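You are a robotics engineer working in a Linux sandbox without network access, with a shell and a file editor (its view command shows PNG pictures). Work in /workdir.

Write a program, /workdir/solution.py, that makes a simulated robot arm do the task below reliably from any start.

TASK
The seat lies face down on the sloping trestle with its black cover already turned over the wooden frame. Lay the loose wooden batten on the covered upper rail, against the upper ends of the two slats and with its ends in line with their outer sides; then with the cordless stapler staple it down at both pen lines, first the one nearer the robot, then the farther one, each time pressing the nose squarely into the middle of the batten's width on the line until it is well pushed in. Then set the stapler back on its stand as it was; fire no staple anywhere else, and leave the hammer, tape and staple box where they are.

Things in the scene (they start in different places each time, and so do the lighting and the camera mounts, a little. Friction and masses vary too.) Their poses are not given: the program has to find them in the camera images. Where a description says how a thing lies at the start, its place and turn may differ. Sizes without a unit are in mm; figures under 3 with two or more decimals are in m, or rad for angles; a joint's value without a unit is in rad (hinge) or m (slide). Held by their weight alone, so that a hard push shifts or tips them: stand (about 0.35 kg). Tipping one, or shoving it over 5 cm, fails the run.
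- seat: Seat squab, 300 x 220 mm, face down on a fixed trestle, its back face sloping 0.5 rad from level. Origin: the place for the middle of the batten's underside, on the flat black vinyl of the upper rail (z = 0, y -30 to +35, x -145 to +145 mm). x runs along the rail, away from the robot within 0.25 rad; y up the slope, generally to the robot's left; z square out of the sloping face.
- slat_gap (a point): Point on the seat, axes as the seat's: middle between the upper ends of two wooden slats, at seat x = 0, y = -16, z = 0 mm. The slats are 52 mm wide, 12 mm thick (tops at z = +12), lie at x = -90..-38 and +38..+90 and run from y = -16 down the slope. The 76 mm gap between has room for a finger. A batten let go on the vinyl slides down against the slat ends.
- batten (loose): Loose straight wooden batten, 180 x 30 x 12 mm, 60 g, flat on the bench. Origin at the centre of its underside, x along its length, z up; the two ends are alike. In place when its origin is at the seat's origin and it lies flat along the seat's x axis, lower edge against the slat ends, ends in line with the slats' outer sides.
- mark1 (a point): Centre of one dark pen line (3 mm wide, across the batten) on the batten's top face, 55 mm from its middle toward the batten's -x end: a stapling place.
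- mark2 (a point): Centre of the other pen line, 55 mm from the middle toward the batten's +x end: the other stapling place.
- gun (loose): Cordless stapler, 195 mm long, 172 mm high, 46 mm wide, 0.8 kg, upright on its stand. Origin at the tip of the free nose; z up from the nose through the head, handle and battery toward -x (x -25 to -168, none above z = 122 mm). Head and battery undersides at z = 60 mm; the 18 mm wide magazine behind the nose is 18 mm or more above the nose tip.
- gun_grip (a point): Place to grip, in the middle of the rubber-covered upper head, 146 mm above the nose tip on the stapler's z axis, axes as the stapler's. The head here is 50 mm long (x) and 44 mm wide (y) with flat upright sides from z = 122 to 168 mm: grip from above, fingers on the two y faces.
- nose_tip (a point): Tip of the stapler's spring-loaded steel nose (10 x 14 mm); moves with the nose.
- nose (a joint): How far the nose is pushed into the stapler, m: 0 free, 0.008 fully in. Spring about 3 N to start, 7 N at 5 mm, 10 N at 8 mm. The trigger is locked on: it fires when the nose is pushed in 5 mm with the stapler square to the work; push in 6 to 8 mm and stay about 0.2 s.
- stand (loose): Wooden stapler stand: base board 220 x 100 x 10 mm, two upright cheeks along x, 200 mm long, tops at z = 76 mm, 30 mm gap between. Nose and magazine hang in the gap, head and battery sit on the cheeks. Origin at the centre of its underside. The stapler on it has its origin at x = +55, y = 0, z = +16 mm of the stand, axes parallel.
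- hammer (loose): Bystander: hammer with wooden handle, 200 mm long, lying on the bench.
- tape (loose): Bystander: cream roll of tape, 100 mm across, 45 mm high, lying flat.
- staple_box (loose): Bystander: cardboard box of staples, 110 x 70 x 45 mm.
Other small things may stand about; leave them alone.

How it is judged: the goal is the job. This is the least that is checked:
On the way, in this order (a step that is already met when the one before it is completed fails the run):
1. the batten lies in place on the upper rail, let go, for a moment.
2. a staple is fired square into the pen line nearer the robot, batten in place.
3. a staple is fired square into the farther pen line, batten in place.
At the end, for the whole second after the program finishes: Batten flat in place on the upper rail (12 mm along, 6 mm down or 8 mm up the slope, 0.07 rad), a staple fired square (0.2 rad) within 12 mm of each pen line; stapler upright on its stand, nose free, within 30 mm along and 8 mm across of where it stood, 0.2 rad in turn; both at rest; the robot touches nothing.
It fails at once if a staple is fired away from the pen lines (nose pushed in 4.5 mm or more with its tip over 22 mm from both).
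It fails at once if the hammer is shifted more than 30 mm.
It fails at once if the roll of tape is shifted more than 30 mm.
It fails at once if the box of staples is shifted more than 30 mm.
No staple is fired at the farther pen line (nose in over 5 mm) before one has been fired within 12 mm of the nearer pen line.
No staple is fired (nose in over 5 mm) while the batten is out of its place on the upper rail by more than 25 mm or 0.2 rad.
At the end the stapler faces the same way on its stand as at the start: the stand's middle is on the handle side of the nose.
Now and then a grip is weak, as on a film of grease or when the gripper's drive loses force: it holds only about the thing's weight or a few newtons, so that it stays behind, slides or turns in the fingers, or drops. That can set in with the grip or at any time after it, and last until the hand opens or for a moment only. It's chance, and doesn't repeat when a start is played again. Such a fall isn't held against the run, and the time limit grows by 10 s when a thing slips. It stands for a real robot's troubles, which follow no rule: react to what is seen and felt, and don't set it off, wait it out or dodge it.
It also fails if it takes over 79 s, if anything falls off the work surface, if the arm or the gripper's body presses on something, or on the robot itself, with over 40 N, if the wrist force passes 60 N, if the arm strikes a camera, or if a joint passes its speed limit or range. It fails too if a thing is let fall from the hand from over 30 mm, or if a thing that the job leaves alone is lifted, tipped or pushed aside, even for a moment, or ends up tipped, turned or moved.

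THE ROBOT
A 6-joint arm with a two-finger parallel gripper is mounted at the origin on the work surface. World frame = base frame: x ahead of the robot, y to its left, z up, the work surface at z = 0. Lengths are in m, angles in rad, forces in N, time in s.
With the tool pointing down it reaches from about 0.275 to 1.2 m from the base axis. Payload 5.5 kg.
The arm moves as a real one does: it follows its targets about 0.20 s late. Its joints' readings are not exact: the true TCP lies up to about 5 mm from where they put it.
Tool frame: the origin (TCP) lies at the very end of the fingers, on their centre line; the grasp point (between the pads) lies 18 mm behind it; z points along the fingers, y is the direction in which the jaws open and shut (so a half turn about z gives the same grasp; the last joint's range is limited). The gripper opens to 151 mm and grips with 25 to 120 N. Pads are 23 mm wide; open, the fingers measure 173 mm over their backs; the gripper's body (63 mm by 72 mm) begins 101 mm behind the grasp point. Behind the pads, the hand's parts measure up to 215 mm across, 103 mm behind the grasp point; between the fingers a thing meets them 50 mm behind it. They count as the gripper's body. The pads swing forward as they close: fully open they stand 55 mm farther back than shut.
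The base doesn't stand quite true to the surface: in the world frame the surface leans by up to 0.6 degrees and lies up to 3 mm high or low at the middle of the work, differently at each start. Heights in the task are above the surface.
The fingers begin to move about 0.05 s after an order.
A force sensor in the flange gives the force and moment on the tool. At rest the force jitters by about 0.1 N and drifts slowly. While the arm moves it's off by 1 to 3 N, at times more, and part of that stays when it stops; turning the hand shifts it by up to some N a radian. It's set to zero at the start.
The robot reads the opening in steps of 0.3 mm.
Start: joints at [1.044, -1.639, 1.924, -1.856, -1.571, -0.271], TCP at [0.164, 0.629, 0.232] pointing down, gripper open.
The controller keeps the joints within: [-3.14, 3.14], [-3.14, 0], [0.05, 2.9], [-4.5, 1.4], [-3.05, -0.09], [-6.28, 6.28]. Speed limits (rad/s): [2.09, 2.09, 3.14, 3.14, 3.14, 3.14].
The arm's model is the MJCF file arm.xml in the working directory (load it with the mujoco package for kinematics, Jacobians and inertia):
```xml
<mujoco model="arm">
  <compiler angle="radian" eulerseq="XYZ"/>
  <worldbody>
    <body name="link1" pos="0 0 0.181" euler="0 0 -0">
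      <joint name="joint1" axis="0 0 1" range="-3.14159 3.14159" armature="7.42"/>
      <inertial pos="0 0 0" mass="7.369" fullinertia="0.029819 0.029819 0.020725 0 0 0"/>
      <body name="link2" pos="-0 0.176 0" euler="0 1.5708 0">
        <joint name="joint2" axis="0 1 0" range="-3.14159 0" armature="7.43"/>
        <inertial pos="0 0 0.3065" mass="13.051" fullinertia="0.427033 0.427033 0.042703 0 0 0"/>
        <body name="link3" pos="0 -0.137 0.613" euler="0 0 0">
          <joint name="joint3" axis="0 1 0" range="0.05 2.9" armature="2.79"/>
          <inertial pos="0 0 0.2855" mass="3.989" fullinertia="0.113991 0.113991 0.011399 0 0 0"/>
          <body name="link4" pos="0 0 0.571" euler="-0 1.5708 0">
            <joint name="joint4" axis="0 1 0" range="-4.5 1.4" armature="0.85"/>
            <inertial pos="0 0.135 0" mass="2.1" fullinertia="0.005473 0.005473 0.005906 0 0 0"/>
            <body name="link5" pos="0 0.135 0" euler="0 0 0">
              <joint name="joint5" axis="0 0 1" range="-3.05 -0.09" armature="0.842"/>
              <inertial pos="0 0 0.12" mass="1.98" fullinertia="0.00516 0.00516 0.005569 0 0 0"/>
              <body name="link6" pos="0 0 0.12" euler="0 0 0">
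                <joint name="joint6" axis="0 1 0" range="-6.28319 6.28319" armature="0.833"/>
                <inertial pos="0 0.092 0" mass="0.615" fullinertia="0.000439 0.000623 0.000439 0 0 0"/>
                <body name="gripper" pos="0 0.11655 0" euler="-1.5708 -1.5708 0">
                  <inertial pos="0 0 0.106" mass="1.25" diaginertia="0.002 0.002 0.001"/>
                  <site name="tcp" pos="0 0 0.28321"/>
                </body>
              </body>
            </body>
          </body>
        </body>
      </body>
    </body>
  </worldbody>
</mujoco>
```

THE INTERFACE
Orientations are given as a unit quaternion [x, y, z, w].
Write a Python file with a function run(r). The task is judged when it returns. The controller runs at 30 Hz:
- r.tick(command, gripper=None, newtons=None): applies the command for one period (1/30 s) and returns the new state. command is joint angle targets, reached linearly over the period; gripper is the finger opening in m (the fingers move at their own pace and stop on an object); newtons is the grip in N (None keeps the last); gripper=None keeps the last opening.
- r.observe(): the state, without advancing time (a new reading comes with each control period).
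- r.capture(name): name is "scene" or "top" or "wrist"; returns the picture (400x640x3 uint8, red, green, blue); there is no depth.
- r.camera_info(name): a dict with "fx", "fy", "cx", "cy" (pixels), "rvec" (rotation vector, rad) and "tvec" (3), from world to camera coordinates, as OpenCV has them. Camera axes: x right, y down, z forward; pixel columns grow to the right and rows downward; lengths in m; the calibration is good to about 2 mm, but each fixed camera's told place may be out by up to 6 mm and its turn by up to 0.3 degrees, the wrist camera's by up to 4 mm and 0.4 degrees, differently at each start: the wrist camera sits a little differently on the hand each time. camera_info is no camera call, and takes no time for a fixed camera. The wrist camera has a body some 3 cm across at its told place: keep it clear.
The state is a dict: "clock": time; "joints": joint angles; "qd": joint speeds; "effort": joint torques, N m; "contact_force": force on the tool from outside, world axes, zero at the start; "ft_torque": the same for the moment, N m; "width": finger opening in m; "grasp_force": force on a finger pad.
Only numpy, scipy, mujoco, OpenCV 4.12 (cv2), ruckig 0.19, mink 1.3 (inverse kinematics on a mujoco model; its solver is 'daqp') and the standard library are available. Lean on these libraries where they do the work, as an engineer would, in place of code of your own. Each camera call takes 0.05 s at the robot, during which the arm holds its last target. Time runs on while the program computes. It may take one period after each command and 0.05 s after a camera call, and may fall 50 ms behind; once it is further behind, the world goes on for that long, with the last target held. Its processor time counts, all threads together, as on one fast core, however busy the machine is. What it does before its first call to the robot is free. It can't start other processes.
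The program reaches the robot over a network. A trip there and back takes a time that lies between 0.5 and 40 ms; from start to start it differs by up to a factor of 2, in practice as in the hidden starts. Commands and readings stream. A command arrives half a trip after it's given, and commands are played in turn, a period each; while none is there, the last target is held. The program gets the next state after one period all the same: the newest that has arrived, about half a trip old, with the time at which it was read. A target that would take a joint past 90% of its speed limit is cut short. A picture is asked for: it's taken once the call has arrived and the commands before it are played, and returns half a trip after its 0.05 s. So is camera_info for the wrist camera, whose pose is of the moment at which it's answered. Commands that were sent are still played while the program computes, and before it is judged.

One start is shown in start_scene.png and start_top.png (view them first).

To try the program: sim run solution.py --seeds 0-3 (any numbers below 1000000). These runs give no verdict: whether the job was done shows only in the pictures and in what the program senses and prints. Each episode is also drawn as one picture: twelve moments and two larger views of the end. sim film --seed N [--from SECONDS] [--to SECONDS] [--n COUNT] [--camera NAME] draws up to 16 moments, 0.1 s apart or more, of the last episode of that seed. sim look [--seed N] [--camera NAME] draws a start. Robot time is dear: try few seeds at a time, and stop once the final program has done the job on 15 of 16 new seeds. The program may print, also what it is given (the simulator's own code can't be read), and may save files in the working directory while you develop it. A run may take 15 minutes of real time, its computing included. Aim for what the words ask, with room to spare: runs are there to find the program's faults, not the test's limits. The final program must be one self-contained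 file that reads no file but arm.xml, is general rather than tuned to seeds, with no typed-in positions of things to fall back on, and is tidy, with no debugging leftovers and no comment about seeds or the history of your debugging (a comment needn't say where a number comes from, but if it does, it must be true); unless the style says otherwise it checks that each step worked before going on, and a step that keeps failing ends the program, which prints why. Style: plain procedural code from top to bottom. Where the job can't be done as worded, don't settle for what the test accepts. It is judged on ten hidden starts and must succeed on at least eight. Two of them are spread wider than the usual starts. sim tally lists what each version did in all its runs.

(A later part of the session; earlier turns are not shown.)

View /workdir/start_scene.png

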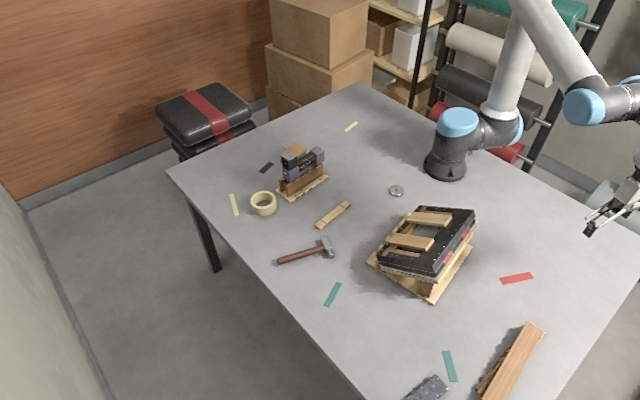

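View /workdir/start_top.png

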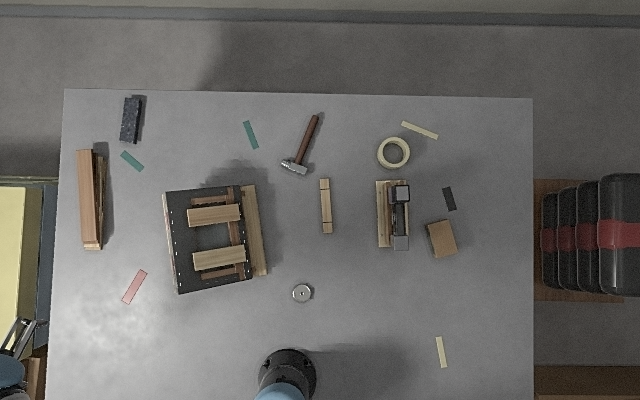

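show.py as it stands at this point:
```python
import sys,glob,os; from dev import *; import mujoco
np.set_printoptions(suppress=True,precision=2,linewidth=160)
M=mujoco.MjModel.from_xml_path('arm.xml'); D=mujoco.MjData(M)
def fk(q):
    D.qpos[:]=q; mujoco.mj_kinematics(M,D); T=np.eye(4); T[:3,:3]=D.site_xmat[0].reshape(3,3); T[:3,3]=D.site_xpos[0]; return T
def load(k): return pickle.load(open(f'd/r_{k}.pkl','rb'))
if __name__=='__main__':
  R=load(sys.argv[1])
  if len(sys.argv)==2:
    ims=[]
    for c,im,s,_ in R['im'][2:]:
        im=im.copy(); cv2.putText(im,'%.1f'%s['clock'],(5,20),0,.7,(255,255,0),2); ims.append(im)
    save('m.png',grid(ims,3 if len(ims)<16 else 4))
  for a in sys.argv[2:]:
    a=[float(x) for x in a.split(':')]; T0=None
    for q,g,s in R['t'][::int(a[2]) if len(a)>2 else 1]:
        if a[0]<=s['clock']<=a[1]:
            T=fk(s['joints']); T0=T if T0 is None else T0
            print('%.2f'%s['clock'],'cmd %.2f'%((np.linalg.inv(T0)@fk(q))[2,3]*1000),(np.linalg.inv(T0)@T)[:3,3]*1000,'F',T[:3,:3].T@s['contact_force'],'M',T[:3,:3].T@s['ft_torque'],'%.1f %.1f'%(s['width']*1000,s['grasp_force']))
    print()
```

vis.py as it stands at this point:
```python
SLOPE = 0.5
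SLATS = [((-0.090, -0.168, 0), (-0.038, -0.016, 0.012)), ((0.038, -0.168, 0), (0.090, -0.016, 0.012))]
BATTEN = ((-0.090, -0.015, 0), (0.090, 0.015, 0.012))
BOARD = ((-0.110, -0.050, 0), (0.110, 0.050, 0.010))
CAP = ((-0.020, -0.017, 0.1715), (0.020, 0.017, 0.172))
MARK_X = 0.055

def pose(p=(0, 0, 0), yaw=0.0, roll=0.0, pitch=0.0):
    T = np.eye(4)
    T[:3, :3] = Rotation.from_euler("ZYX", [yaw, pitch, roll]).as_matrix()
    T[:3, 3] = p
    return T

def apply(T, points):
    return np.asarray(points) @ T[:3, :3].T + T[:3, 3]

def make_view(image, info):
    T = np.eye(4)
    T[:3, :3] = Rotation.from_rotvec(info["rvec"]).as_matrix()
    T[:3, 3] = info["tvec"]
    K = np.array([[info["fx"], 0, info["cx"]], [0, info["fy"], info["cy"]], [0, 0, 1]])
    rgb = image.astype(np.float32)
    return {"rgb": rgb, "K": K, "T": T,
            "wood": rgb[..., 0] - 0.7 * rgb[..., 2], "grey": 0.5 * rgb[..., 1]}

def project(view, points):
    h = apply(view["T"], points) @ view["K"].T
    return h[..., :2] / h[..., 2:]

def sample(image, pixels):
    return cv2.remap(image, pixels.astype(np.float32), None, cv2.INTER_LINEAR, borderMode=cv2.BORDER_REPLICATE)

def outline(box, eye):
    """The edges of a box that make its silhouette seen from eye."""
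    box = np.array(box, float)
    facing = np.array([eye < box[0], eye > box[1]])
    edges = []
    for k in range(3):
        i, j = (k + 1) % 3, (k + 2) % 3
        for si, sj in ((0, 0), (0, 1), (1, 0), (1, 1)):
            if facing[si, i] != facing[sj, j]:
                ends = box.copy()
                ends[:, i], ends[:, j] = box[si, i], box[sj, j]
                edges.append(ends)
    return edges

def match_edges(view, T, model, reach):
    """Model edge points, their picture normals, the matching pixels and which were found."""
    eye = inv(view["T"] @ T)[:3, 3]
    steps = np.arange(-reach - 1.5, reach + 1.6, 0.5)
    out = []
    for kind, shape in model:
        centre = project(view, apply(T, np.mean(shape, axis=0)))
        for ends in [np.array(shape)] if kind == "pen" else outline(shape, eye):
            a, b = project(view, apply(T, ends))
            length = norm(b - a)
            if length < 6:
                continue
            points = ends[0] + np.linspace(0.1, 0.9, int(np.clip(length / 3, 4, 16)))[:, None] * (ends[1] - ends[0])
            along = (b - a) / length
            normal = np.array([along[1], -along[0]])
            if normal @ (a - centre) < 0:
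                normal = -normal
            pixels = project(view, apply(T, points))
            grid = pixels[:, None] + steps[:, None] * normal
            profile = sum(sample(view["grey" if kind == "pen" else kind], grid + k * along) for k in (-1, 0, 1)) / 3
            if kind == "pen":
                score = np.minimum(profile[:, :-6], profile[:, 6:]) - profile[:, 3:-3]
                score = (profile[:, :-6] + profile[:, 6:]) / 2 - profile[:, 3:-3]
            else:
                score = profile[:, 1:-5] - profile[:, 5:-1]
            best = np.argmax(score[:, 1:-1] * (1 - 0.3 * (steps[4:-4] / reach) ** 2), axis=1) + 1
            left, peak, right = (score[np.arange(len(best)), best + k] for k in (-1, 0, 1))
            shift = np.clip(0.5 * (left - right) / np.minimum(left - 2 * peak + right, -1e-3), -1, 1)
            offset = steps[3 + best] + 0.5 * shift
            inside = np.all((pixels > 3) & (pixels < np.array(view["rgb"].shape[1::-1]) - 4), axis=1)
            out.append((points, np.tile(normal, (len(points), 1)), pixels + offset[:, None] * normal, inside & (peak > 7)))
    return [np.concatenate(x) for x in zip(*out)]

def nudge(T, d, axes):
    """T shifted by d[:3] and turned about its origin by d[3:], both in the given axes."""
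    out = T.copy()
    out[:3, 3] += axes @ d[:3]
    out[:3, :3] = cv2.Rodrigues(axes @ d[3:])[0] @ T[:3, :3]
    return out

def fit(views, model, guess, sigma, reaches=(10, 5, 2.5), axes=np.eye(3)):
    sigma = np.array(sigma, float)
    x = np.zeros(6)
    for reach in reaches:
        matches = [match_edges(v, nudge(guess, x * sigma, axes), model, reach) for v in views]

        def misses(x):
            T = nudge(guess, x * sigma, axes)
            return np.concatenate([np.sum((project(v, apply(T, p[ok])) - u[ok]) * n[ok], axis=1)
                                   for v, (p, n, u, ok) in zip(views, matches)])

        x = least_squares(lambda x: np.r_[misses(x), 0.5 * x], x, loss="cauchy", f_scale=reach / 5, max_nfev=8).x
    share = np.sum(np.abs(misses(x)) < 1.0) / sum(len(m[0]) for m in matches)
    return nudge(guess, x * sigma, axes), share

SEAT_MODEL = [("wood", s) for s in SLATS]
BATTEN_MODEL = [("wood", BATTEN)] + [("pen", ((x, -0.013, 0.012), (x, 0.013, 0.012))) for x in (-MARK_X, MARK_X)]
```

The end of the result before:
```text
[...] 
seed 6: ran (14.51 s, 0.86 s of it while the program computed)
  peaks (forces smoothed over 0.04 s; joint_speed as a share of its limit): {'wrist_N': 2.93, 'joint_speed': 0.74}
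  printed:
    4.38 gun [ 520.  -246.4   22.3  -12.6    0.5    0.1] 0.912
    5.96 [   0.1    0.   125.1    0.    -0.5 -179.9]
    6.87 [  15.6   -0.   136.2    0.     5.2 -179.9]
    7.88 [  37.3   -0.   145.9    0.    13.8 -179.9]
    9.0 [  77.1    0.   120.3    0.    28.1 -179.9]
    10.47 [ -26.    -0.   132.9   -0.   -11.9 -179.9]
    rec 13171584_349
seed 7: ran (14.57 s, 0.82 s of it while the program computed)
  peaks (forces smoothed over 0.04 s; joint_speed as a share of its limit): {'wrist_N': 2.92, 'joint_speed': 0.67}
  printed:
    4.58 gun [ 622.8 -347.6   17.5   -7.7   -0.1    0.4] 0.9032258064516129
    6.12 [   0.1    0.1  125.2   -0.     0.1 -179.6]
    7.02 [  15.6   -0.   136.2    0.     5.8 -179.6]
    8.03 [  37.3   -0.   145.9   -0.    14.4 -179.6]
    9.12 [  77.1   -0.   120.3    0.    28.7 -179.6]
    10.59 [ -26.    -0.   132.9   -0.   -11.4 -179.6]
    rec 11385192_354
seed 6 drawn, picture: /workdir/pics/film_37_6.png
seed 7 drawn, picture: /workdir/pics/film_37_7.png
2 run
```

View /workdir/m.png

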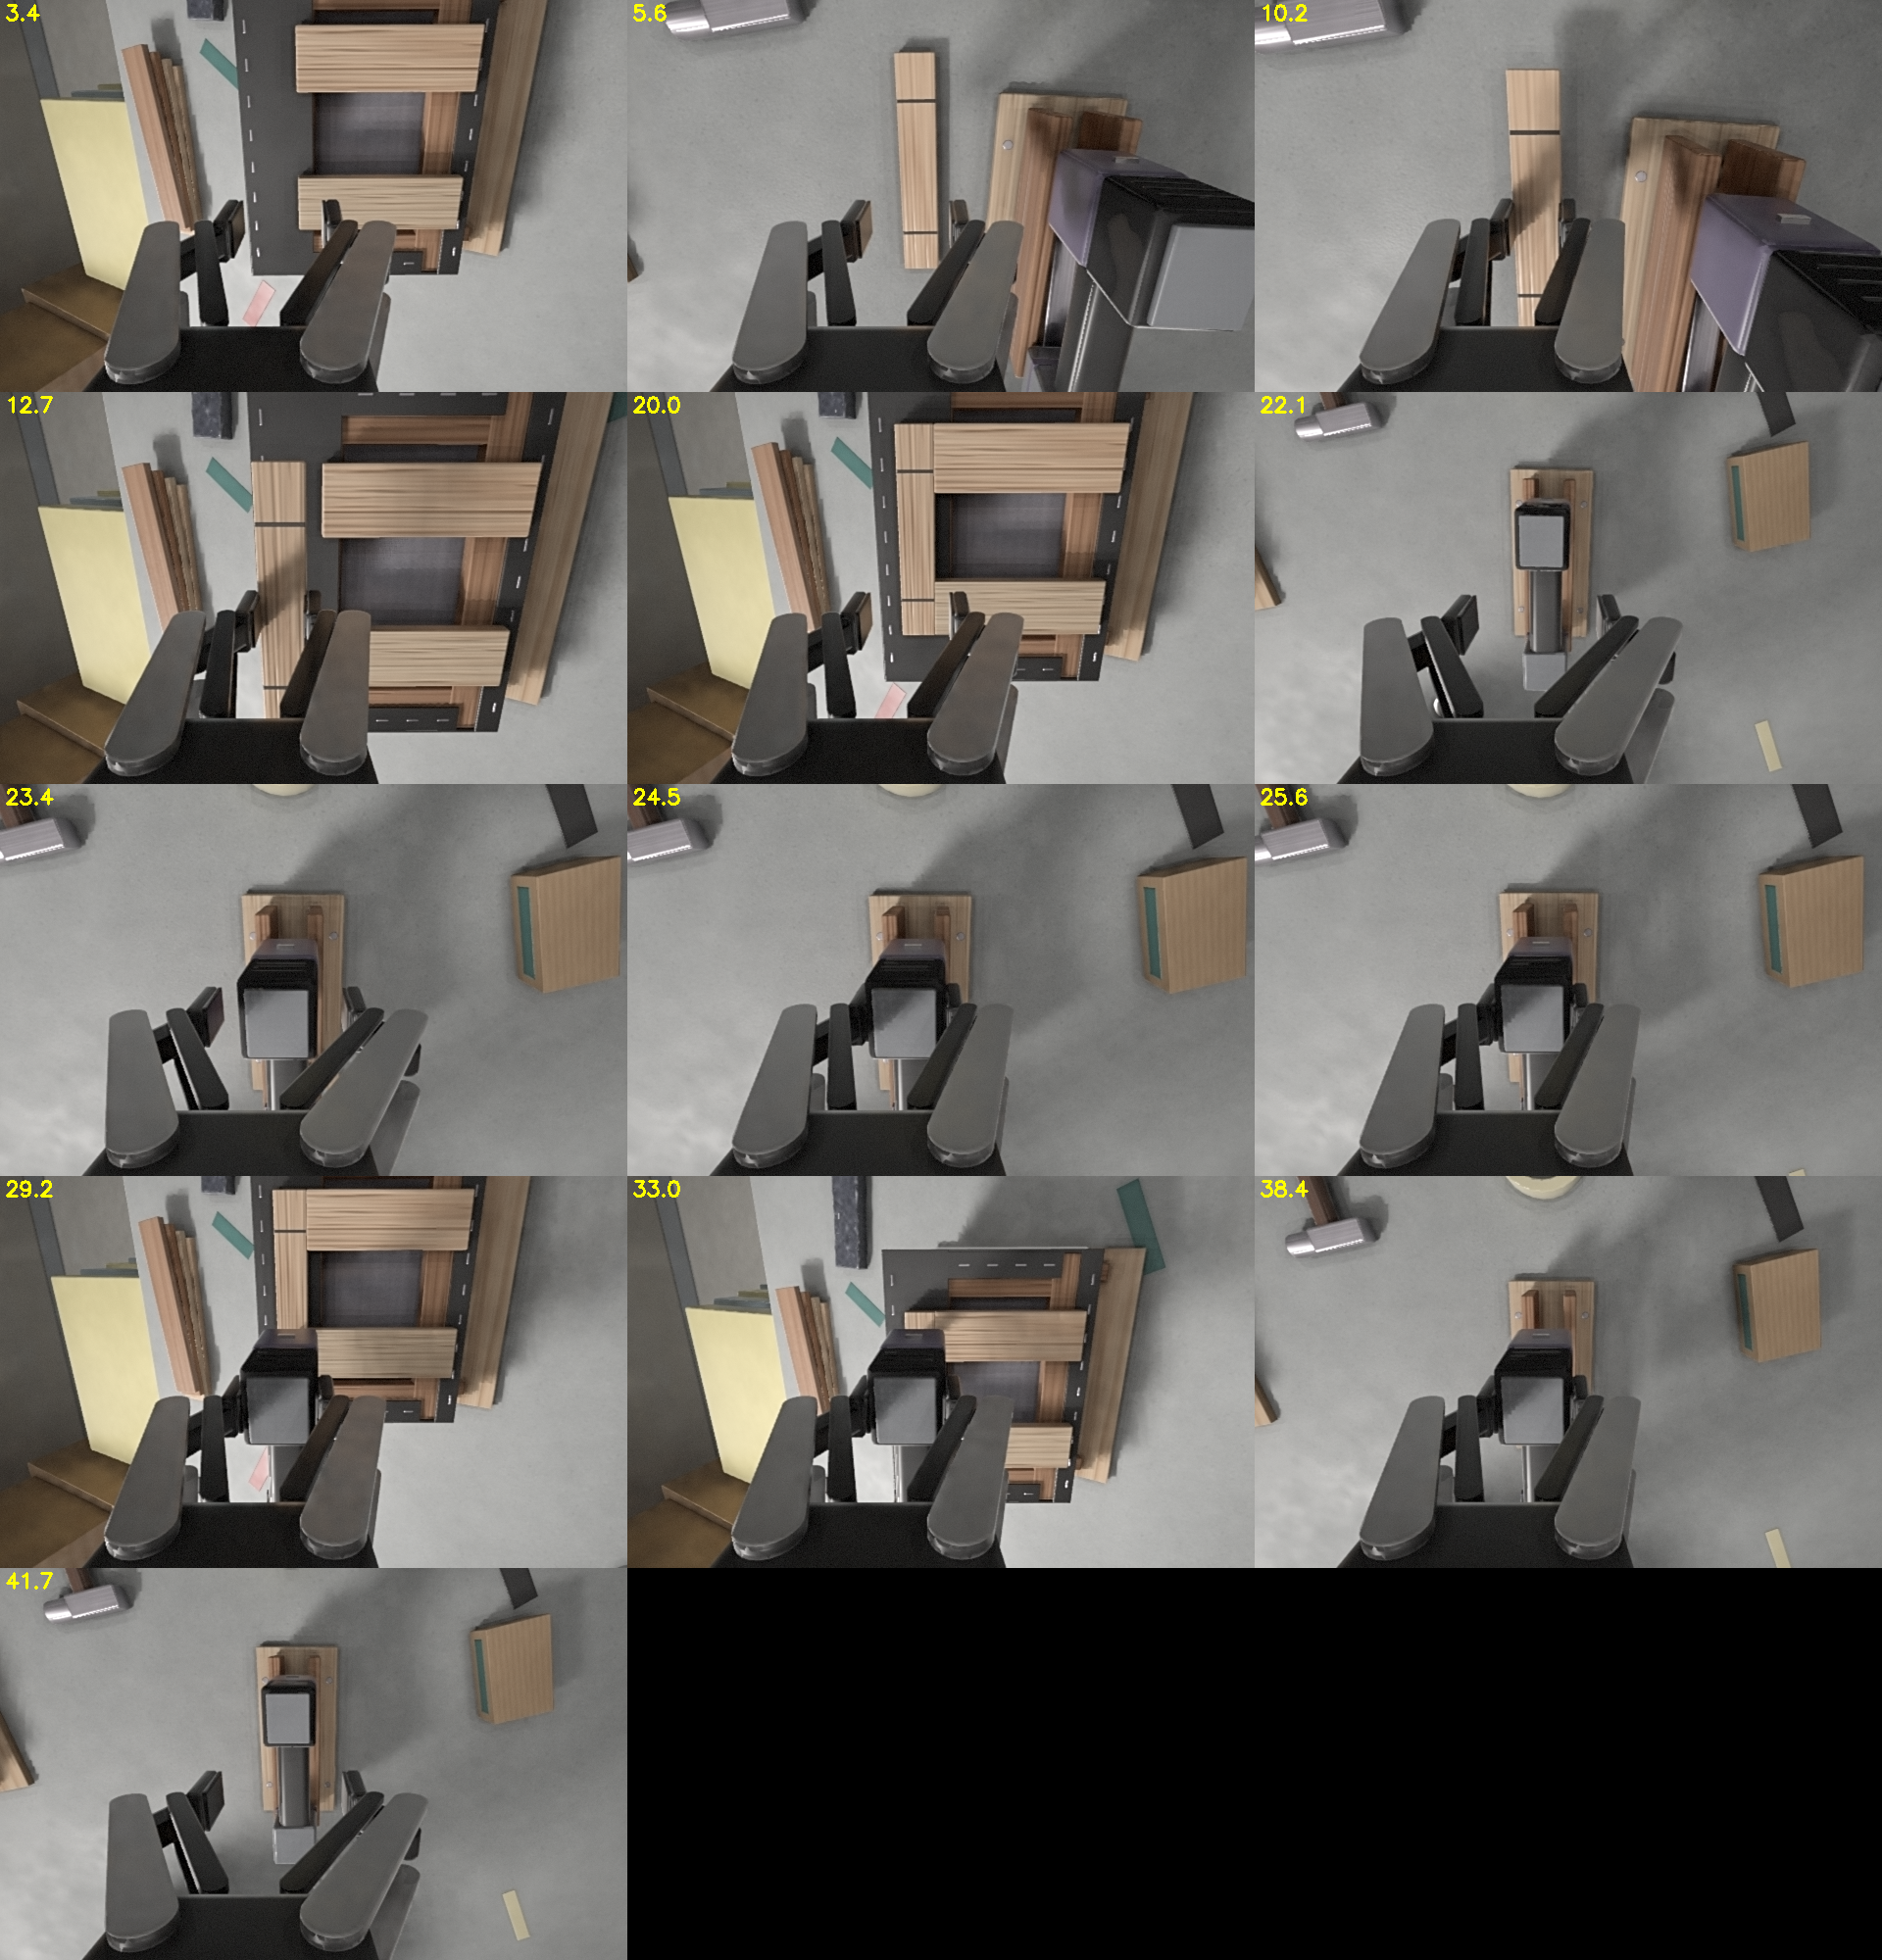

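```bash
cd /workdir; cat > t2.py <<'E'
from show import *
from numpy.linalg import inv,norm
from scipy.optimize import least_squares
from scipy.spatial.transform import Rotation
exec(open('vis.py').read())
def rect(v,O,ax,ay,w,h,c=.0004):
    G=np.c_[np.c_[np.array(ax)*c,np.array(ay)*c],O]; G=np.r_[G,[[0,0,1]]]
    return cv2.warpPerspective(v['rgb'],v['K']@(v['T']@gun)[:3]@G,(int(w/c),int(h/c)),flags=cv2.INTER_CUBIC|cv2.WARP_INVERSE_MAP).clip(0,255).astype(np.uint8)
out=[];o2=[]
for k,g in (('13171584_349',[520.,-246.4,22.3,-12.6,.5,.1]),('11385192_354',[622.8,-347.6,17.5,-7.7,-.1,.4])):
    R=load(k); gun=pose(np.array(g[:3])/1e3,np.radians(g[3]),np.radians(g[5]),np.radians(g[4]))
    V=[]
    for c,im,s,m in R['im'][2:]:
        v=make_view(im,R['info']['wrist']); v['T']=inv(fk(s['joints'])@m); V.append(v)
    for v in V[1:6]:
        im=cv2.resize(v['rgb'].astype(np.uint8),None,fx=2,fy=2,interpolation=cv2.INTER_CUBIC)
        for P in ([(.027,-.023,.06),(.027,.023,.06),(.027,.023,.122),(.027,-.023,.122)],[(x,y,.172) for x,y in ((.02,.017),(.02,-.017),(-.02,-.017),(-.02,.017))]):
            for u in project(v,apply(gun,P)): cv2.circle(im,tuple(np.round(u*2+.5).astype(int)),2,(0,255,0),-1)
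        out.append(im[120:680,440:760])
    o2.append(np.hstack([rect(V[6],(.06,.023,.2),(-1,0,0),(0,0,-1),.26,.22),rect(V[4],(.027,-.04,.2),(0,1,0),(0,0,-1),.08,.22)]))
save('m.png',grid(out,5)); save('m2.png',np.hstack(o2))
E
python t2.py
```

View /workdir/m.png

View /workdir/m2.png

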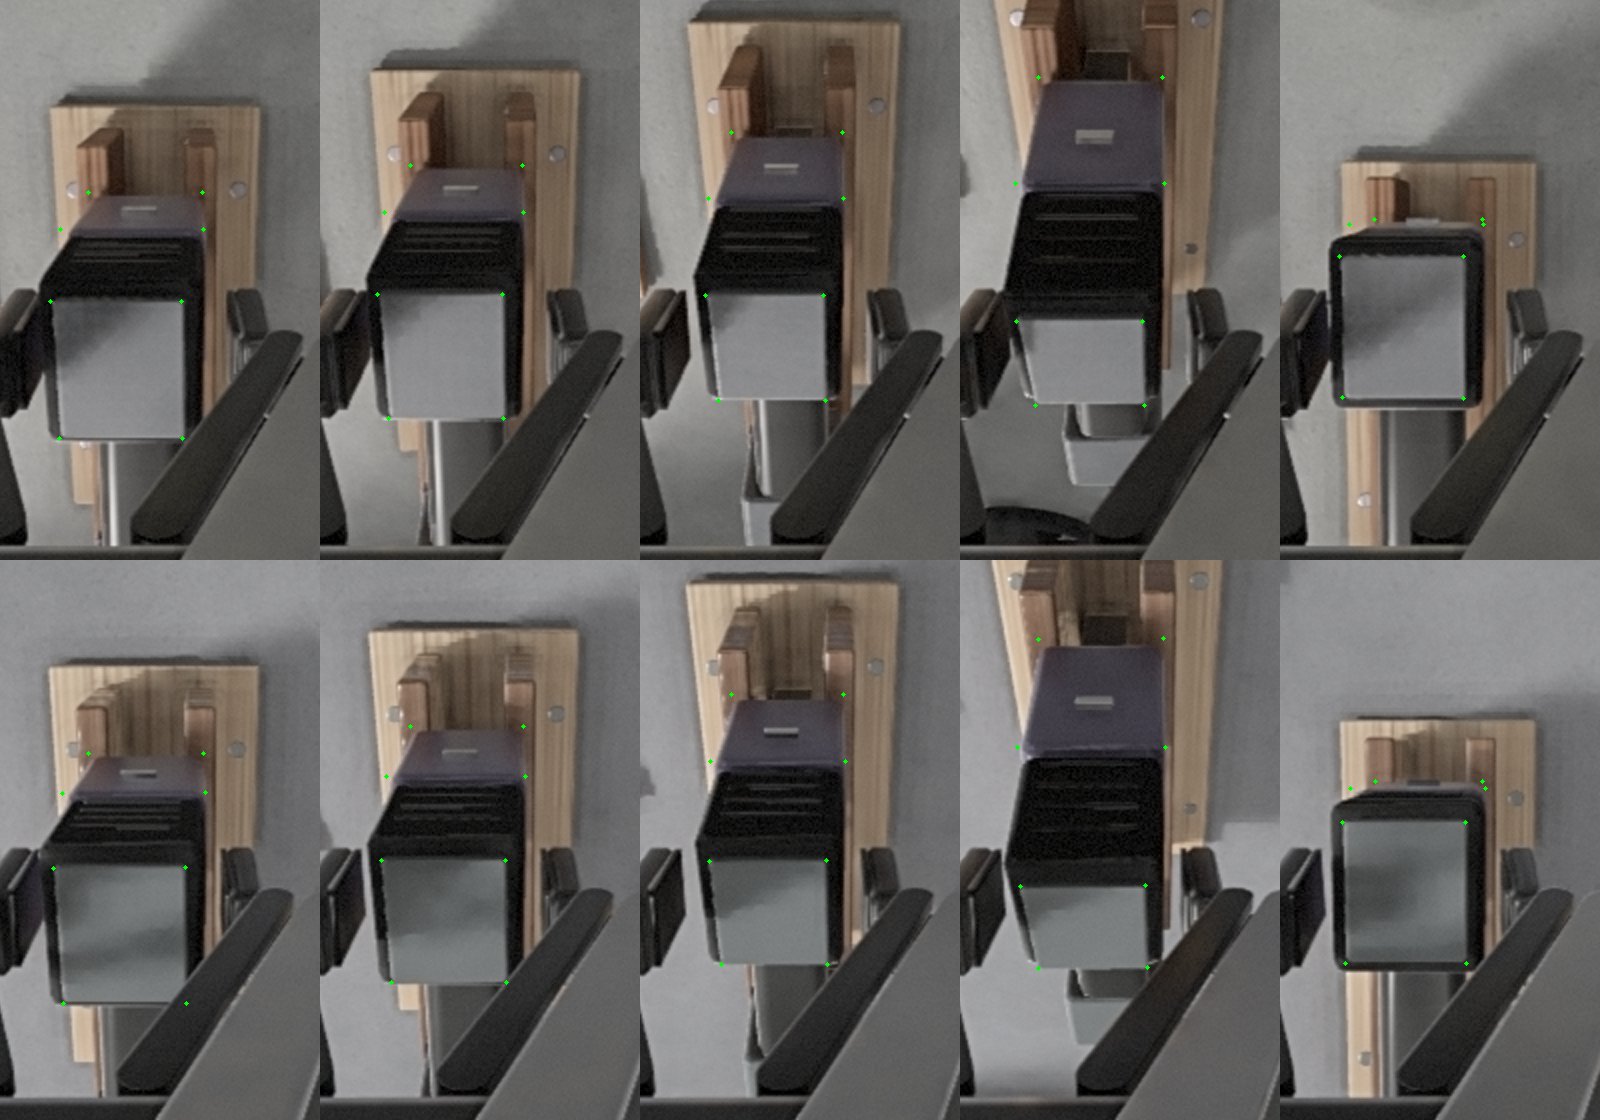

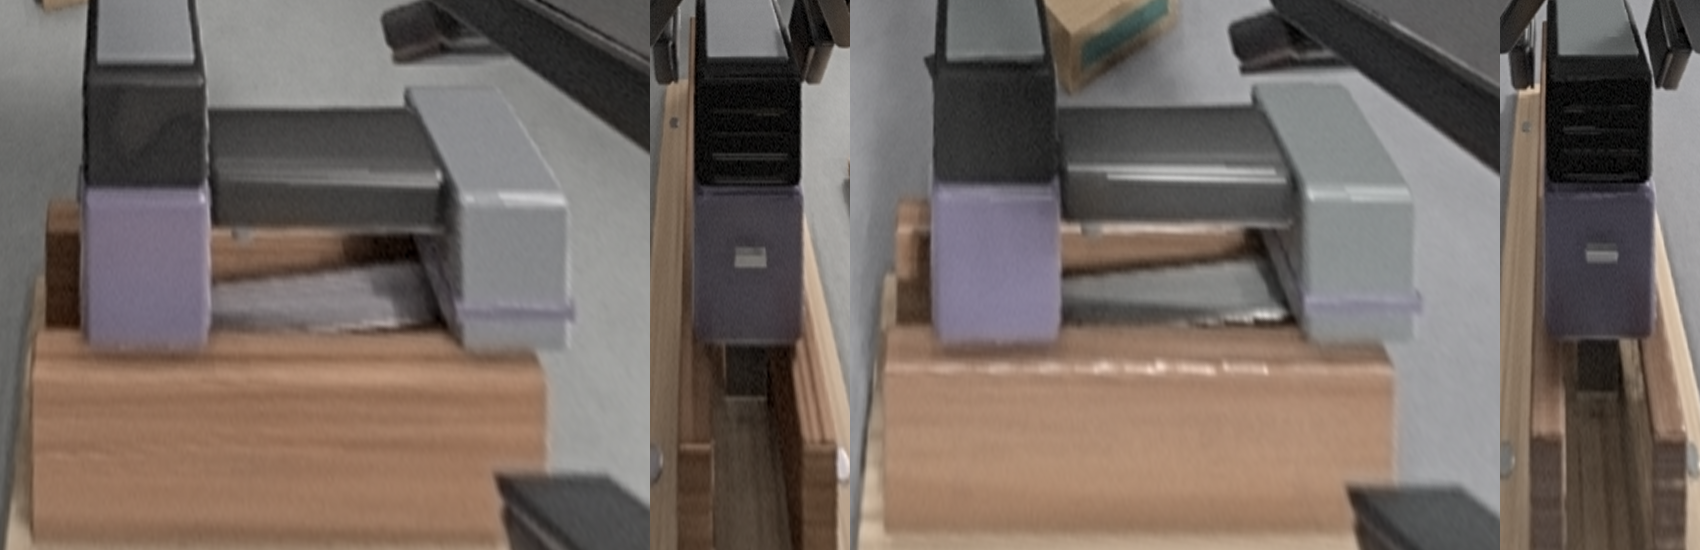

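```bash
cd /workdir; cat > t3.py <<'E'
from show import *
from numpy.linalg import inv,norm
from scipy.optimize import least_squares
from scipy.spatial.transform import Rotation
import time
exec(open('vis.py').read().replace('"grey": 0.5 * rgb[..., 1]','"grey": 200*np.sqrt(rgb[..., 1]/255)*.6, "purple": 250*(rgb[...,2]-rgb[...,1])/(rgb[...,1]+40)'))
DOWN=np.diag([1.,-1,-1,1])
FRONT=((0.024,-0.021,0.062),(0.0245,0.021,0.122))
HEAD=[("grey",CAP),("purple",FRONT)]
def sh(T): return np.round(np.r_[T[:3,3]*1000,np.degrees(Rotation.from_matrix(T[:3,:3]).as_euler('ZYX'))],1)
def patch(xs,ys,zs): return np.stack(np.meshgrid(xs,ys,zs),-1).reshape(-1,3)
def find(v,tool):
    P=Rotation.from_euler('y',np.arange(-.3,.8,.04)).as_matrix()
    S=patch(np.arange(-.016,.017,.002),[0],np.arange(-.04,.011,.003))
    across=[-.01,0,.01]
    probes=[('grey',1,patch([-.017,0,.017],[-.014,0,.014],[.172])),('grey',-.5,patch([-.015,0,.015],[-.020,.020],[.168])),('grey',-.5,patch([.025],across,[.126,.145,.165])),
            ('purple',.7,patch([.025],across,[.067,.08,.105,.117])),('purple',-.35,patch([.025],across,[.050,.13]))]
    score=0
    for ch,w,p in probes:
        x=np.einsum('pij,nj->pni',P,p-(0,0,.146))[:,None]+S[None,:,None]+(0,0,.021)
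        u=project(v,apply(tool@DOWN,x)).reshape(-1,len(p),2)
        score=score+w*np.clip(sample(v[ch],u),-5,75).mean(1)
    i,j=np.unravel_index(np.argmax(score),(len(P),len(S)))
    T=pose(S[j]+(0,0,.021)); T[:3,:3]=P[i]
    return tool@DOWN@T,score.max()
for f in sorted(glob.glob('d/r_*')):
    R=pickle.load(open(f,'rb')); print(f)
    for c,im,s,m in R['im'][3:]:
        if not (.04<s['width']<.046 or .054<s['width']<.058): continue
        v=make_view(im,R['info']['wrist']); tool=fk(s['joints']); v['T']=inv(tool@m)
        t=time.process_time(); T,sc=find(v,tool)
        mod=[(k,np.array(b)-(0,0,.146)) for k,b in HEAD]
        T2,q=fit([v],mod,T,[.005,.003,.006,.002,.06,.005],(5,3,2),tool[:3,:3])
        print('  %.1f'%s['clock'],sh(inv(tool)@T@pose((0,0,-.146)))[[0,2,4]],round(sc),sh(inv(tool)@T2@pose((0,0,-.146))),round(q,2),round(time.process_time()-t,2))
E
python t3.py
```

```text
d/r_09445260_1193.pkl
  22.4 [  0.9 132.    1.1] 32 [  1.3   2.2 124.3   0.3  -0.4 179.6] 0.81 0.05
  23.5 [  0.9 132.    1.1] 33 [  1.9   2.1 124.1   0.3  -0.2 179.6] 0.91 0.05
  27.4 [  0.9 132.    1.1] 25 [  0.9   4.3 124.6  -0.2  -0.5 178.9] 0.79 0.04
  31.6 [  0.9 132.    1.1] 29 [  0.2   3.7 124.8  -0.2  -0.7 179.1] 0.81 0.04
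  37.8 [  0.9 132.    1.1] 33 [  1.7   4.8 123.8  -0.   -0.3 178.7] 0.93 0.04
d/r_10730919_1113.pkl
  19.8 [ -8.8 125.7  -3.4] 32 [   1.8   -0.7  125.8    0.1    0.2 -179.9] 0.74 0.05
  20.9 [ -8.8 128.7  -3.4] 32 [  2.8  -0.5 125.7   0.2   0.5 180. ] 0.71 0.05
  24.7 [ -8.8 128.7  -3.4] 26 [  0.1   2.  127.4  -0.   -0.1 179. ] 0.7 0.05
  29.1 [ -4.9 132.   -1.1] 29 [  0.1   0.9 127.9   0.    0.  179.4] 0.7 0.05
  35.1 [-10.8 131.7  -3.4] 32 [  1.2   1.2 125.7   0.1  -0.  179.4] 0.73 0.04
d/r_10816188_769.pkl
  21.6 [  2.8 137.7   3.4] 43 [   2.7    0.4  123.3    0.1    0.9 -179.6] 0.85 0.05
  22.5 [-20.6 149.3  -5.7] 45 [  -3.4    0.8  140.2    0.1   -0.7 -180. ] 0.7 0.04
d/r_10970322_1122.pkl
  20.2 [ -4.9 132.   -1.1] 40 [  2.2   0.5 124.1  -0.    0.3 180. ] 0.74 0.04
  21.3 [  0.9 132.    1.1] 38 [  2.9   1.2 124.3  -0.1   0.6 179.7] 0.74 0.05
  25.1 [ -4.9 132.   -1.1] 33 [  0.1   2.7 125.3  -0.7  -0.2 179.2] 0.75 0.05
  29.4 [ -4.9 132.   -1.1] 34 [  1.    0.7 125.2  -0.5   0.1 179.9] 0.76 0.04
  35.3 [ -4.9 132.   -1.1] 40 [  2.4   2.6 124.3  -0.2   0.4 179.3] 0.79 0.05
d/r_11385192_354.pkl
  6.2 [ -6.9 138.   -1.1] 42 [  2.4   3.8 124.3   0.1   0.6 179.1] 0.8 0.05
  7.1 [ 18.4 139.6   8. ] 47 [ 18.3   1.5 133.7   0.1   6.4 180. ] 0.69 0.04
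  8.1 [ 39.1 155.5  17.2] 53 [  39.1    1.2  143.7   -0.    14.7 -180. ] 0.81 0.05
  9.2 [ 30.1 141.6  10.3] 42 [ 31.4   3.6 140.7  -0.2  11.4 179.1] 0.46 0.04
  10.7 [-31.9 143.5 -12.6] 38 [-22.7   1.3 132.6  -0.  -10.5 180. ] 0.84 0.04
  13.3 [-96.7  74.8 -44.7] 10 [ -68.1   -0.3   94.6   -0.1  -27.4 -180. ] 0.12 0.04
d/r_11385192_790.pkl
  21.2 [ -8.8 122.7  -3.4] 40 [  2.1   0.2 124.8  -0.1   0.5 179.3] 0.75 0.04
  22.4 [ -8.8 122.7  -3.4] 41 [  2.6   1.4 124.5  -0.5   0.6 178.9] 0.73 0.04
  26.1 [ -0.9 123.   -1.1] 41 [  2.   -1.  125.1  -0.    0.5 179.6] 0.73 0.04
d/r_11698027_1127.pkl
  21.6 [ -6.9 138.   -1.1] 40 [  2.    5.6 124.2  -0.6   0.2 178.5] 0.8 0.05
  22.7 [-12.8 134.7  -3.4] 41 [  2.2   4.4 124.5  -0.2   0.3 178.9] 0.81 0.04
  26.5 [-12.8 137.7  -3.4] 40 [ -4.6   2.  126.2   0.   -1.7 179.6] 0.75 0.04
  30.5 [ 10.8 119.7   3.4] 46 [ 14.4   1.8 124.6  -0.1   4.9 179.8] 0.88 0.04
  36.2 [ 12.4 139.6   8. ] 43 [ 15.2   2.3 124.4  -0.2   5.2 179.7] 0.8 0.04
d/r_13108741_1094.pkl
  20.3 [-12.8 134.7  -3.4] 40 [  1.9   0.3 125.2   0.1   0.6 180. ] 0.86 0.05
  21.4 [-12.8 131.7  -3.4] 41 [   2.2    0.1  125.9    0.1    0.8 -180. ] 0.86 0.04
  24.7 [-10.8 128.7  -3.4] 40 [ -0.2   1.4 126.7   0.1   0.2 179.5] 0.73 0.05
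  29.0 [ -1.1 132.    1.1] 42 [ -0.7   0.1 127.3   0.9   0.1 180. ] 0.82 0.05
  34.5 [-12.8 131.7  -3.4] 43 [  2.2   0.4 125.9   0.1   0.8 179.9] 0.82 0.05
d/r_13171584_1189.pkl
  24.5 [ 10.6 134.3   5.7] 42 [  2.3   2.1 122.8   0.2  -0.4 179.7] 0.81 0.05
  25.6 [-10.8 143.7  -3.4] 44 [  3.    3.9 129.8   0.2   0.1 179.1] 0.87 0.05
  29.2 [ -4.9 144.   -1.1] 47 [ -3.2   1.  131.8   0.3  -1.7 179.9] 0.78 0.05
  33.0 [ -4.9 144.   -1.1] 53 [   0.4    0.9  131.7    0.2   -0.5 -180. ] 0.82 0.04
  38.4 [ -4.9 144.   -1.1] 46 [  2.9   2.5 129.8   0.3   0.  179.5] 0.85 0.05
d/r_13171584_349.pkl
  6.0 [  0.9 135.    1.1] 42 [  2.4   2.5 122.7   0.2  -0.3 179.5] 0.78 0.05
  7.0 [ 20.4 139.6   8. ] 46 [ 18.7   4.8 133.3   0.    6.  178.7] 0.87 0.05
  8.0 [ 35.5 154.1  14.9] 53 [ 40.5   3.1 143.3  -0.   14.6 179.2] 0.86 0.04
  9.1 [ 55.1 110.5  17.2] 42 [ 65.6   4.2 108.7  -0.2  21.6 178.9] 0.57 0.05
  10.6 [-56.2 133.6 -21.8] 39 [ -24.1    0.6  131.     0.   -11.6 -179.9] 0.7 0.04
  13.2 [-88.1  82.7 -40.1] 15 [ -83.1   -4.3  113.4   -0.1  -31.4 -180. ] 0.11 0.04
d/r_14438741_1202.pkl
  22.9 [ -4.9 135.   -1.1] 41 [   2.7    1.3  124.8    0.4    0.4 -180. ] 0.79 0.05
  24.0 [ -4.9 135.   -1.1] 40 [  2.9   1.4 124.9   0.4   0.5 180. ] 0.79 0.05
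  27.8 [ -4.9 135.   -1.1] 39 [ -0.9   2.9 124.9   0.4  -0.9 179.4] 0.73 0.04
  32.0 [ 10.6 134.3   5.7] 42 [  1.1   2.  123.5   0.4   0.2 179.8] 0.62 0.05
  38.1 [ -4.9 135.   -1.1] 41 [  2.9   5.9 124.3   0.2   0.4 178.5] 0.78 0.05
```

```bash
cd /workdir; cat > t4.py <<'E'
from show import *
out=[]
for f in sorted(glob.glob('d/r_*')):
    R=pickle.load(open(f,'rb'))
    L=[im for c,im,s,m in R['im'][3:] if .04<s['width']<.046]
    if len(L)<5: continue
    for im in (L[1],L[2],L[4]):
        c=im[135:285,232:340].astype(np.float32)
        p=np.clip(128+500*(c[...,2]-c[...,1])/(c[...,1]+40),0,255)
        out.append(cv2.resize(np.hstack([255*(c/255)**.6,np.dstack([p]*3)]),None,fx=1.5,fy=1.5,interpolation=cv2.INTER_CUBIC).clip(0,255).astype(np.uint8))
save('m.png',grid(out,6))
E
python t4.py
```

View /workdir/m.png

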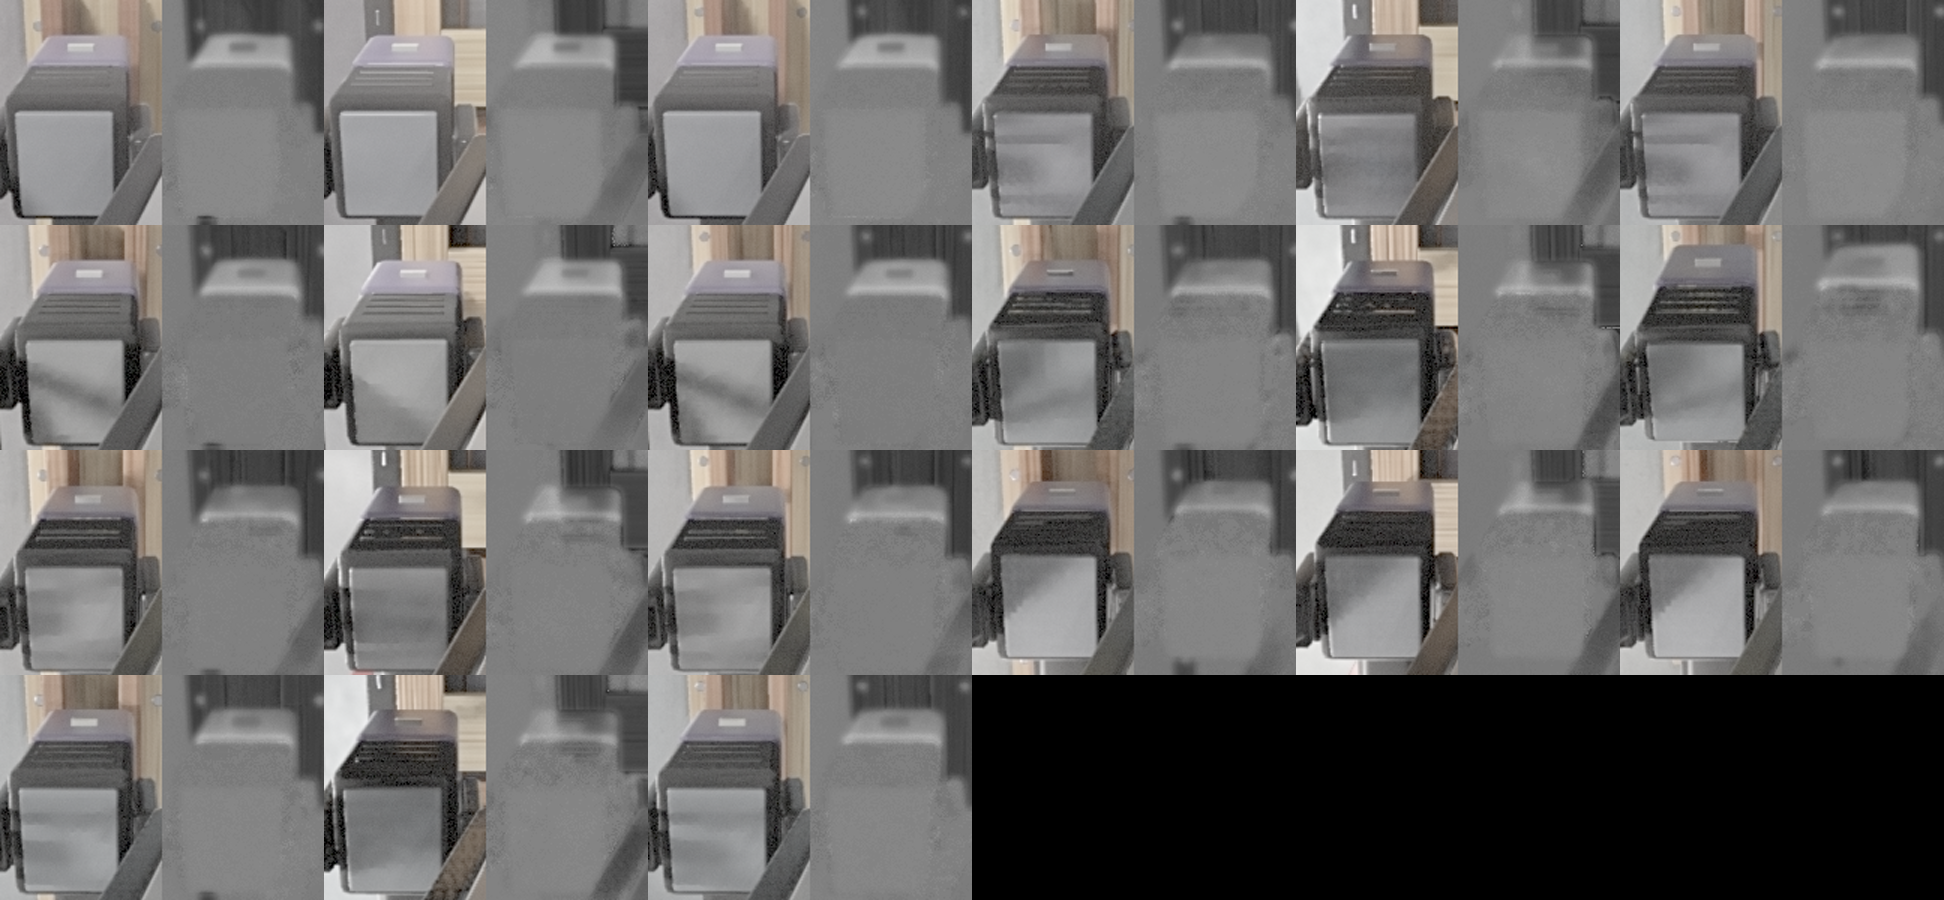

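```bash
cd /workdir; python show.py 11698027_1127 28.6:31.9:2;  python show.py 13171584_1189 24.5:25.3:1
```

```text
28.60 cmd -0.13 [ 0. -0. -0.] F [ 6.7  10.47 -4.63] M [-4.03  0.06  0.05] 41.5 104.6
28.67 cmd -0.13 [-0.01 -0.02  0.01] F [ 6.63 10.8  -4.36] M [-4.03  0.06  0.04] 41.5 104.6
28.73 cmd -0.13 [ 0.01 -0.03 -0.01] F [ 6.52 10.61 -4.48] M [-4.03  0.04  0.05] 41.5 104.6
28.80 cmd -1.25 [-0.01 -0.03  0.01] F [ 6.67 10.7  -4.67] M [-4.03  0.06  0.04] 41.5 104.6
28.87 cmd -6.99 [ 0.03  0.01 -0.06] F [ 6.6  10.32 -4.51] M [-4.02  0.08  0.02] 41.5 104.6
28.93 cmd -14.89 [-0.07  0.05 -0.63] F [ 7.03 10.28 -2.92] M [-3.91  0.19  0.04] 41.5 104.6
29.00 cmd -20.85 [-0.2   0.09 -3.09] F [ 7.87  9.61 -1.33] M [-3.68  0.23  0.03] 41.5 104.4
29.07 cmd -22.56 [-0.36  0.1  -7.58] F [7.85 9.11 3.76] M [-3.28  0.37  0.03] 41.5 103.7
29.13 cmd -21.03 [ -0.37   0.11 -12.67] F [7.71 9.32 3.36] M [-3.41  0.26  0.02] 41.5 103.7
29.20 cmd -20.83 [  0.59   0.01 -16.71] F [ 6.04 10.17  2.2 ] M [-3.36  0.04  0.03] 41.5 103.7
29.27 cmd -21.38 [  3.89  -0.04 -18.66] F [4.44 9.7  3.01] M [-3.38 -0.31  0.03] 41.5 103.8
29.33 cmd -22.02 [ 11.45  -0.08 -19.57] F [4.23 8.49 2.9 ] M [-3.38 -0.45  0.02] 41.5 103.7
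29.40 cmd -22.73 [ 24.05  -0.11 -20.29] F [3.5  9.62 2.8 ] M [-3.37 -0.22  0.03] 41.5 103.7
29.47 cmd -23.41 [ 40.45  -0.13 -21.09] F [5.6  8.64 4.07] M [-3.36  0.11  0.03] 41.5 103.7
29.53 cmd -23.95 [ 58.59  -0.11 -21.81] F [6.38 8.25 7.19] M [-3.37  0.44  0.02] 41.5 103.7
29.60 cmd -24.21 [ 76.2   -0.06 -22.49] F [7.34 9.41 5.78] M [-3.37  0.81  0.02] 41.5 103.7
29.67 cmd -23.70 [ 90.95   0.05 -22.91] F [9.9  9.94 5.17] M [-3.37  1.16  0.03] 41.5 103.7
29.73 cmd -19.41 [100.99   0.16 -23.16] F [9.47 9.32 4.2 ] M [-3.39  1.13  0.03] 41.5 103.7
29.80 cmd -14.33 [106.24   0.12 -22.9 ] F [8.51 8.83 3.28] M [-3.37  0.85  0.02] 41.5 103.7
29.87 cmd -12.22 [108.49   0.08 -21.26] F [7.82 9.47 3.17] M [-3.35  0.6   0.03] 41.5 103.7
29.93 cmd -13.68 [109.18   0.13 -18.18] F [7.61 8.92 4.23] M [-3.34  0.46  0.02] 41.5 103.7
30.00 cmd -14.16 [109.3    0.19 -15.32] F [7.3  9.7  5.58] M [-3.38  0.4   0.01] 41.5 103.7
30.07 cmd -14.16 [109.31   0.21 -13.92] F [7.53 9.73 4.31] M [-3.4   0.39  0.02] 41.5 103.7
30.13 cmd -14.16 [109.43   0.16 -13.54] F [7.14 9.6  3.85] M [-3.39  0.41  0.03] 41.5 103.7
30.20 cmd -14.16 [109.48   0.12 -13.44] F [7.46 9.55 3.91] M [-3.36  0.41  0.04] 41.5 103.7
30.27 cmd -14.16 [109.52   0.09 -13.41] F [7.55 9.24 3.64] M [-3.38  0.4   0.03] 41.5 103.7
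30.33 cmd -14.16 [109.54   0.11 -13.4 ] F [7.1  9.31 3.46] M [-3.37  0.39  0.04] 41.5 103.7
30.40 cmd -14.16 [109.54   0.1  -13.37] F [7.46 9.29 3.63] M [-3.37  0.38  0.02] 41.5 103.7
30.47 cmd -14.16 [109.56   0.11 -13.37] F [7.53 9.25 3.96] M [-3.37  0.41  0.04] 41.5 103.7
30.61 cmd -14.16 [109.55   0.11 -13.38] F [7.44 9.42 3.63] M [-3.38  0.4   0.03] 41.5 103.7
30.68 cmd -14.16 [109.55   0.09 -13.37] F [7.54 9.51 3.77] M [-3.37  0.4   0.01] 41.5 103.7
30.74 cmd -14.16 [109.55   0.06 -13.41] F [7.22 9.31 3.68] M [-3.36  0.39  0.02] 41.5 103.7
30.81 cmd -14.16 [109.56   0.1  -13.38] F [7.13 9.25 3.49] M [-3.38  0.39  0.02] 41.5 103.7
30.88 cmd -14.16 [109.54   0.1  -13.36] F [7.57 9.49 3.77] M [-3.37  0.39  0.02] 41.5 103.7
30.94 cmd -14.16 [109.54   0.14 -13.36] F [7.25 9.63 3.51] M [-3.37  0.4   0.03] 41.5 103.7
31.01 cmd -14.16 [109.54   0.11 -13.36] F [7.64 9.38 3.83] M [-3.37  0.4   0.02] 41.5 103.7
31.07 cmd -14.16 [109.57   0.12 -13.39] F [7.39 9.47 3.56] M [-3.35  0.4   0.03] 41.5 103.7
31.14 cmd -14.16 [109.53   0.12 -13.35] F [7.49 9.23 3.82] M [-3.37  0.4   0.05] 41.5 103.7
31.21 cmd -14.16 [109.57   0.14 -13.36] F [7.21 9.48 3.72] M [-3.38  0.42  0.02] 41.5 103.7
31.27 cmd -12.11 [109.56   0.11 -13.39] F [7.57 9.42 3.95] M [-3.38  0.4   0.04] 41.5 103.7
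31.34 cmd -11.11 [109.6    0.09 -13.2 ] F [7.19 9.32 2.97] M [-3.35  0.4   0.03] 41.5 103.7
31.41 cmd -10.11 [109.59   0.05 -12.51] F [7.32 9.13 3.28] M [-3.37  0.4   0.03] 41.5 103.7
31.48 cmd -9.11 [109.57   0.07 -11.58] F [7.27 9.13 3.55] M [-3.37  0.39  0.02] 41.5 103.7
31.54 cmd -8.11 [109.55   0.09 -10.58] F [7.32 9.   3.28] M [-3.37  0.39  0.02] 41.5 103.7
31.61 cmd -7.11 [109.54   0.07  -9.58] F [7.23 9.09 3.61] M [-3.39  0.41  0.02] 41.5 103.7
31.68 cmd -6.11 [109.55   0.13  -8.57] F [7.41 9.23 3.73] M [-3.36  0.39  0.03] 41.5 103.7
31.74 cmd -5.11 [109.55   0.1   -7.61] F [6.61 9.05 1.31] M [-3.39  0.21  0.03] 41.5 104.0
31.81 cmd -5.04 [109.68   0.05  -6.82] F [ 6.63  9.46 -0.68] M [-3.63  0.09  0.02] 41.5 104.0
31.88 cmd -1.28 [109.7    0.05  -6.03] F [ 6.72  9.75 -0.81] M [-3.65  0.11  0.05] 41.5 104.0

24.54 cmd 0.60 [0. 0. 0.] F [ 2.22  3.25 -7.85] M [ 0.26 -0.41 -0.17] 41.5 101.1
24.57 cmd 0.60 [-0.01  0.    0.01] F [ 2.34  3.42 -7.83] M [ 0.25 -0.41 -0.17] 41.5 101.1
24.61 cmd 0.60 [-0.03  0.    0.03] F [ 2.55  3.04 -7.03] M [ 0.25 -0.28 -0.11] 41.5 101.2
24.64 cmd 0.60 [-0.02  0.01  0.06] F [ 2.31  3.41 -7.47] M [ 0.24 -0.32 -0.09] 41.5 101.1
24.68 cmd 0.44 [-0.02 -0.01  0.05] F [ 2.74  3.42 -7.42] M [ 0.25 -0.33 -0.11] 41.5 101.1
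24.71 cmd -0.52 [-0.03  0.01  0.04] F [3.68 5.18 0.59] M [-0.34  0.26 -0.16] 41.8 88.6
24.74 cmd -2.71 [-0.1  -0.06  0.21] F [ 4.91  4.91 -0.89] M [-0.34  0.75 -0.15] 42.3 62.3
24.77 cmd -6.04 [-0.12 -0.08  0.25] F [ 5.71  4.82 -0.34] M [-0.36  0.85 -0.17] 42.6 57.0
24.81 cmd -9.47 [-0.2  -0.1   0.17] F [4.42 5.47 3.05] M [-0.51  0.64 -0.24] 42.6 55.9
24.84 cmd -12.54 [-0.53 -0.27  0.01] F [3.57 4.67 6.58] M [-0.33  0.23 -0.22] 42.6 55.4
24.88 cmd -14.94 [-0.82 -0.38 -0.66] F [3.53 5.2  6.69] M [-0.33  0.18 -0.24] 42.6 55.1
24.91 cmd -16.39 [-0.96 -0.47 -1.97] F [4.23 4.85 6.61] M [-0.44  0.12 -0.22] 42.6 55.0
24.94 cmd -16.58 [-1.01 -0.48 -3.78] F [3.92 4.81 4.79] M [-0.26  0.01 -0.21] 42.6 53.8
24.98 cmd -15.74 [-0.94 -0.47 -5.98] F [ 4.65 -1.01  5.42] M [ 1.56 -0.31 -0.19] 41.2 106.3
25.01 cmd -14.89 [-0.78 -0.43 -8.25] F [3.04 5.16 7.94] M [-0.28  0.41 -0.19] 41.2 103.5
25.04 cmd -14.45 [ -0.83  -0.42 -10.06] F [2.69 4.76 6.91] M [-0.13  0.14 -0.18] 41.2 103.5
25.07 cmd -14.40 [ -0.8   -0.44 -11.5 ] F [3.65 3.86 6.39] M [-0.16  0.23 -0.2 ] 41.2 103.5
25.11 cmd -14.40 [ -0.76  -0.41 -12.48] F [3.49 3.94 6.4 ] M [-0.19  0.22 -0.21] 41.2 103.5
25.14 cmd -14.40 [ -0.77  -0.41 -13.04] F [3.45 4.5  7.02] M [-0.17  0.23 -0.2 ] 41.2 103.5
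25.18 cmd -14.40 [ -0.8   -0.42 -13.33] F [3.3  4.06 7.44] M [-0.18  0.23 -0.19] 41.2 103.5
25.21 cmd -14.40 [ -0.84  -0.46 -13.48] F [3.55 4.33 7.27] M [-0.16  0.19 -0.19] 41.2 103.5
25.24 cmd -14.40 [ -0.86  -0.47 -13.55] F [3.15 4.52 7.57] M [-0.17  0.2  -0.18] 41.2 103.6
25.27 cmd -14.40 [ -0.92  -0.51 -13.6 ] F [3.14 4.54 7.75] M [-0.17  0.18 -0.2 ] 41.2 103.6
```

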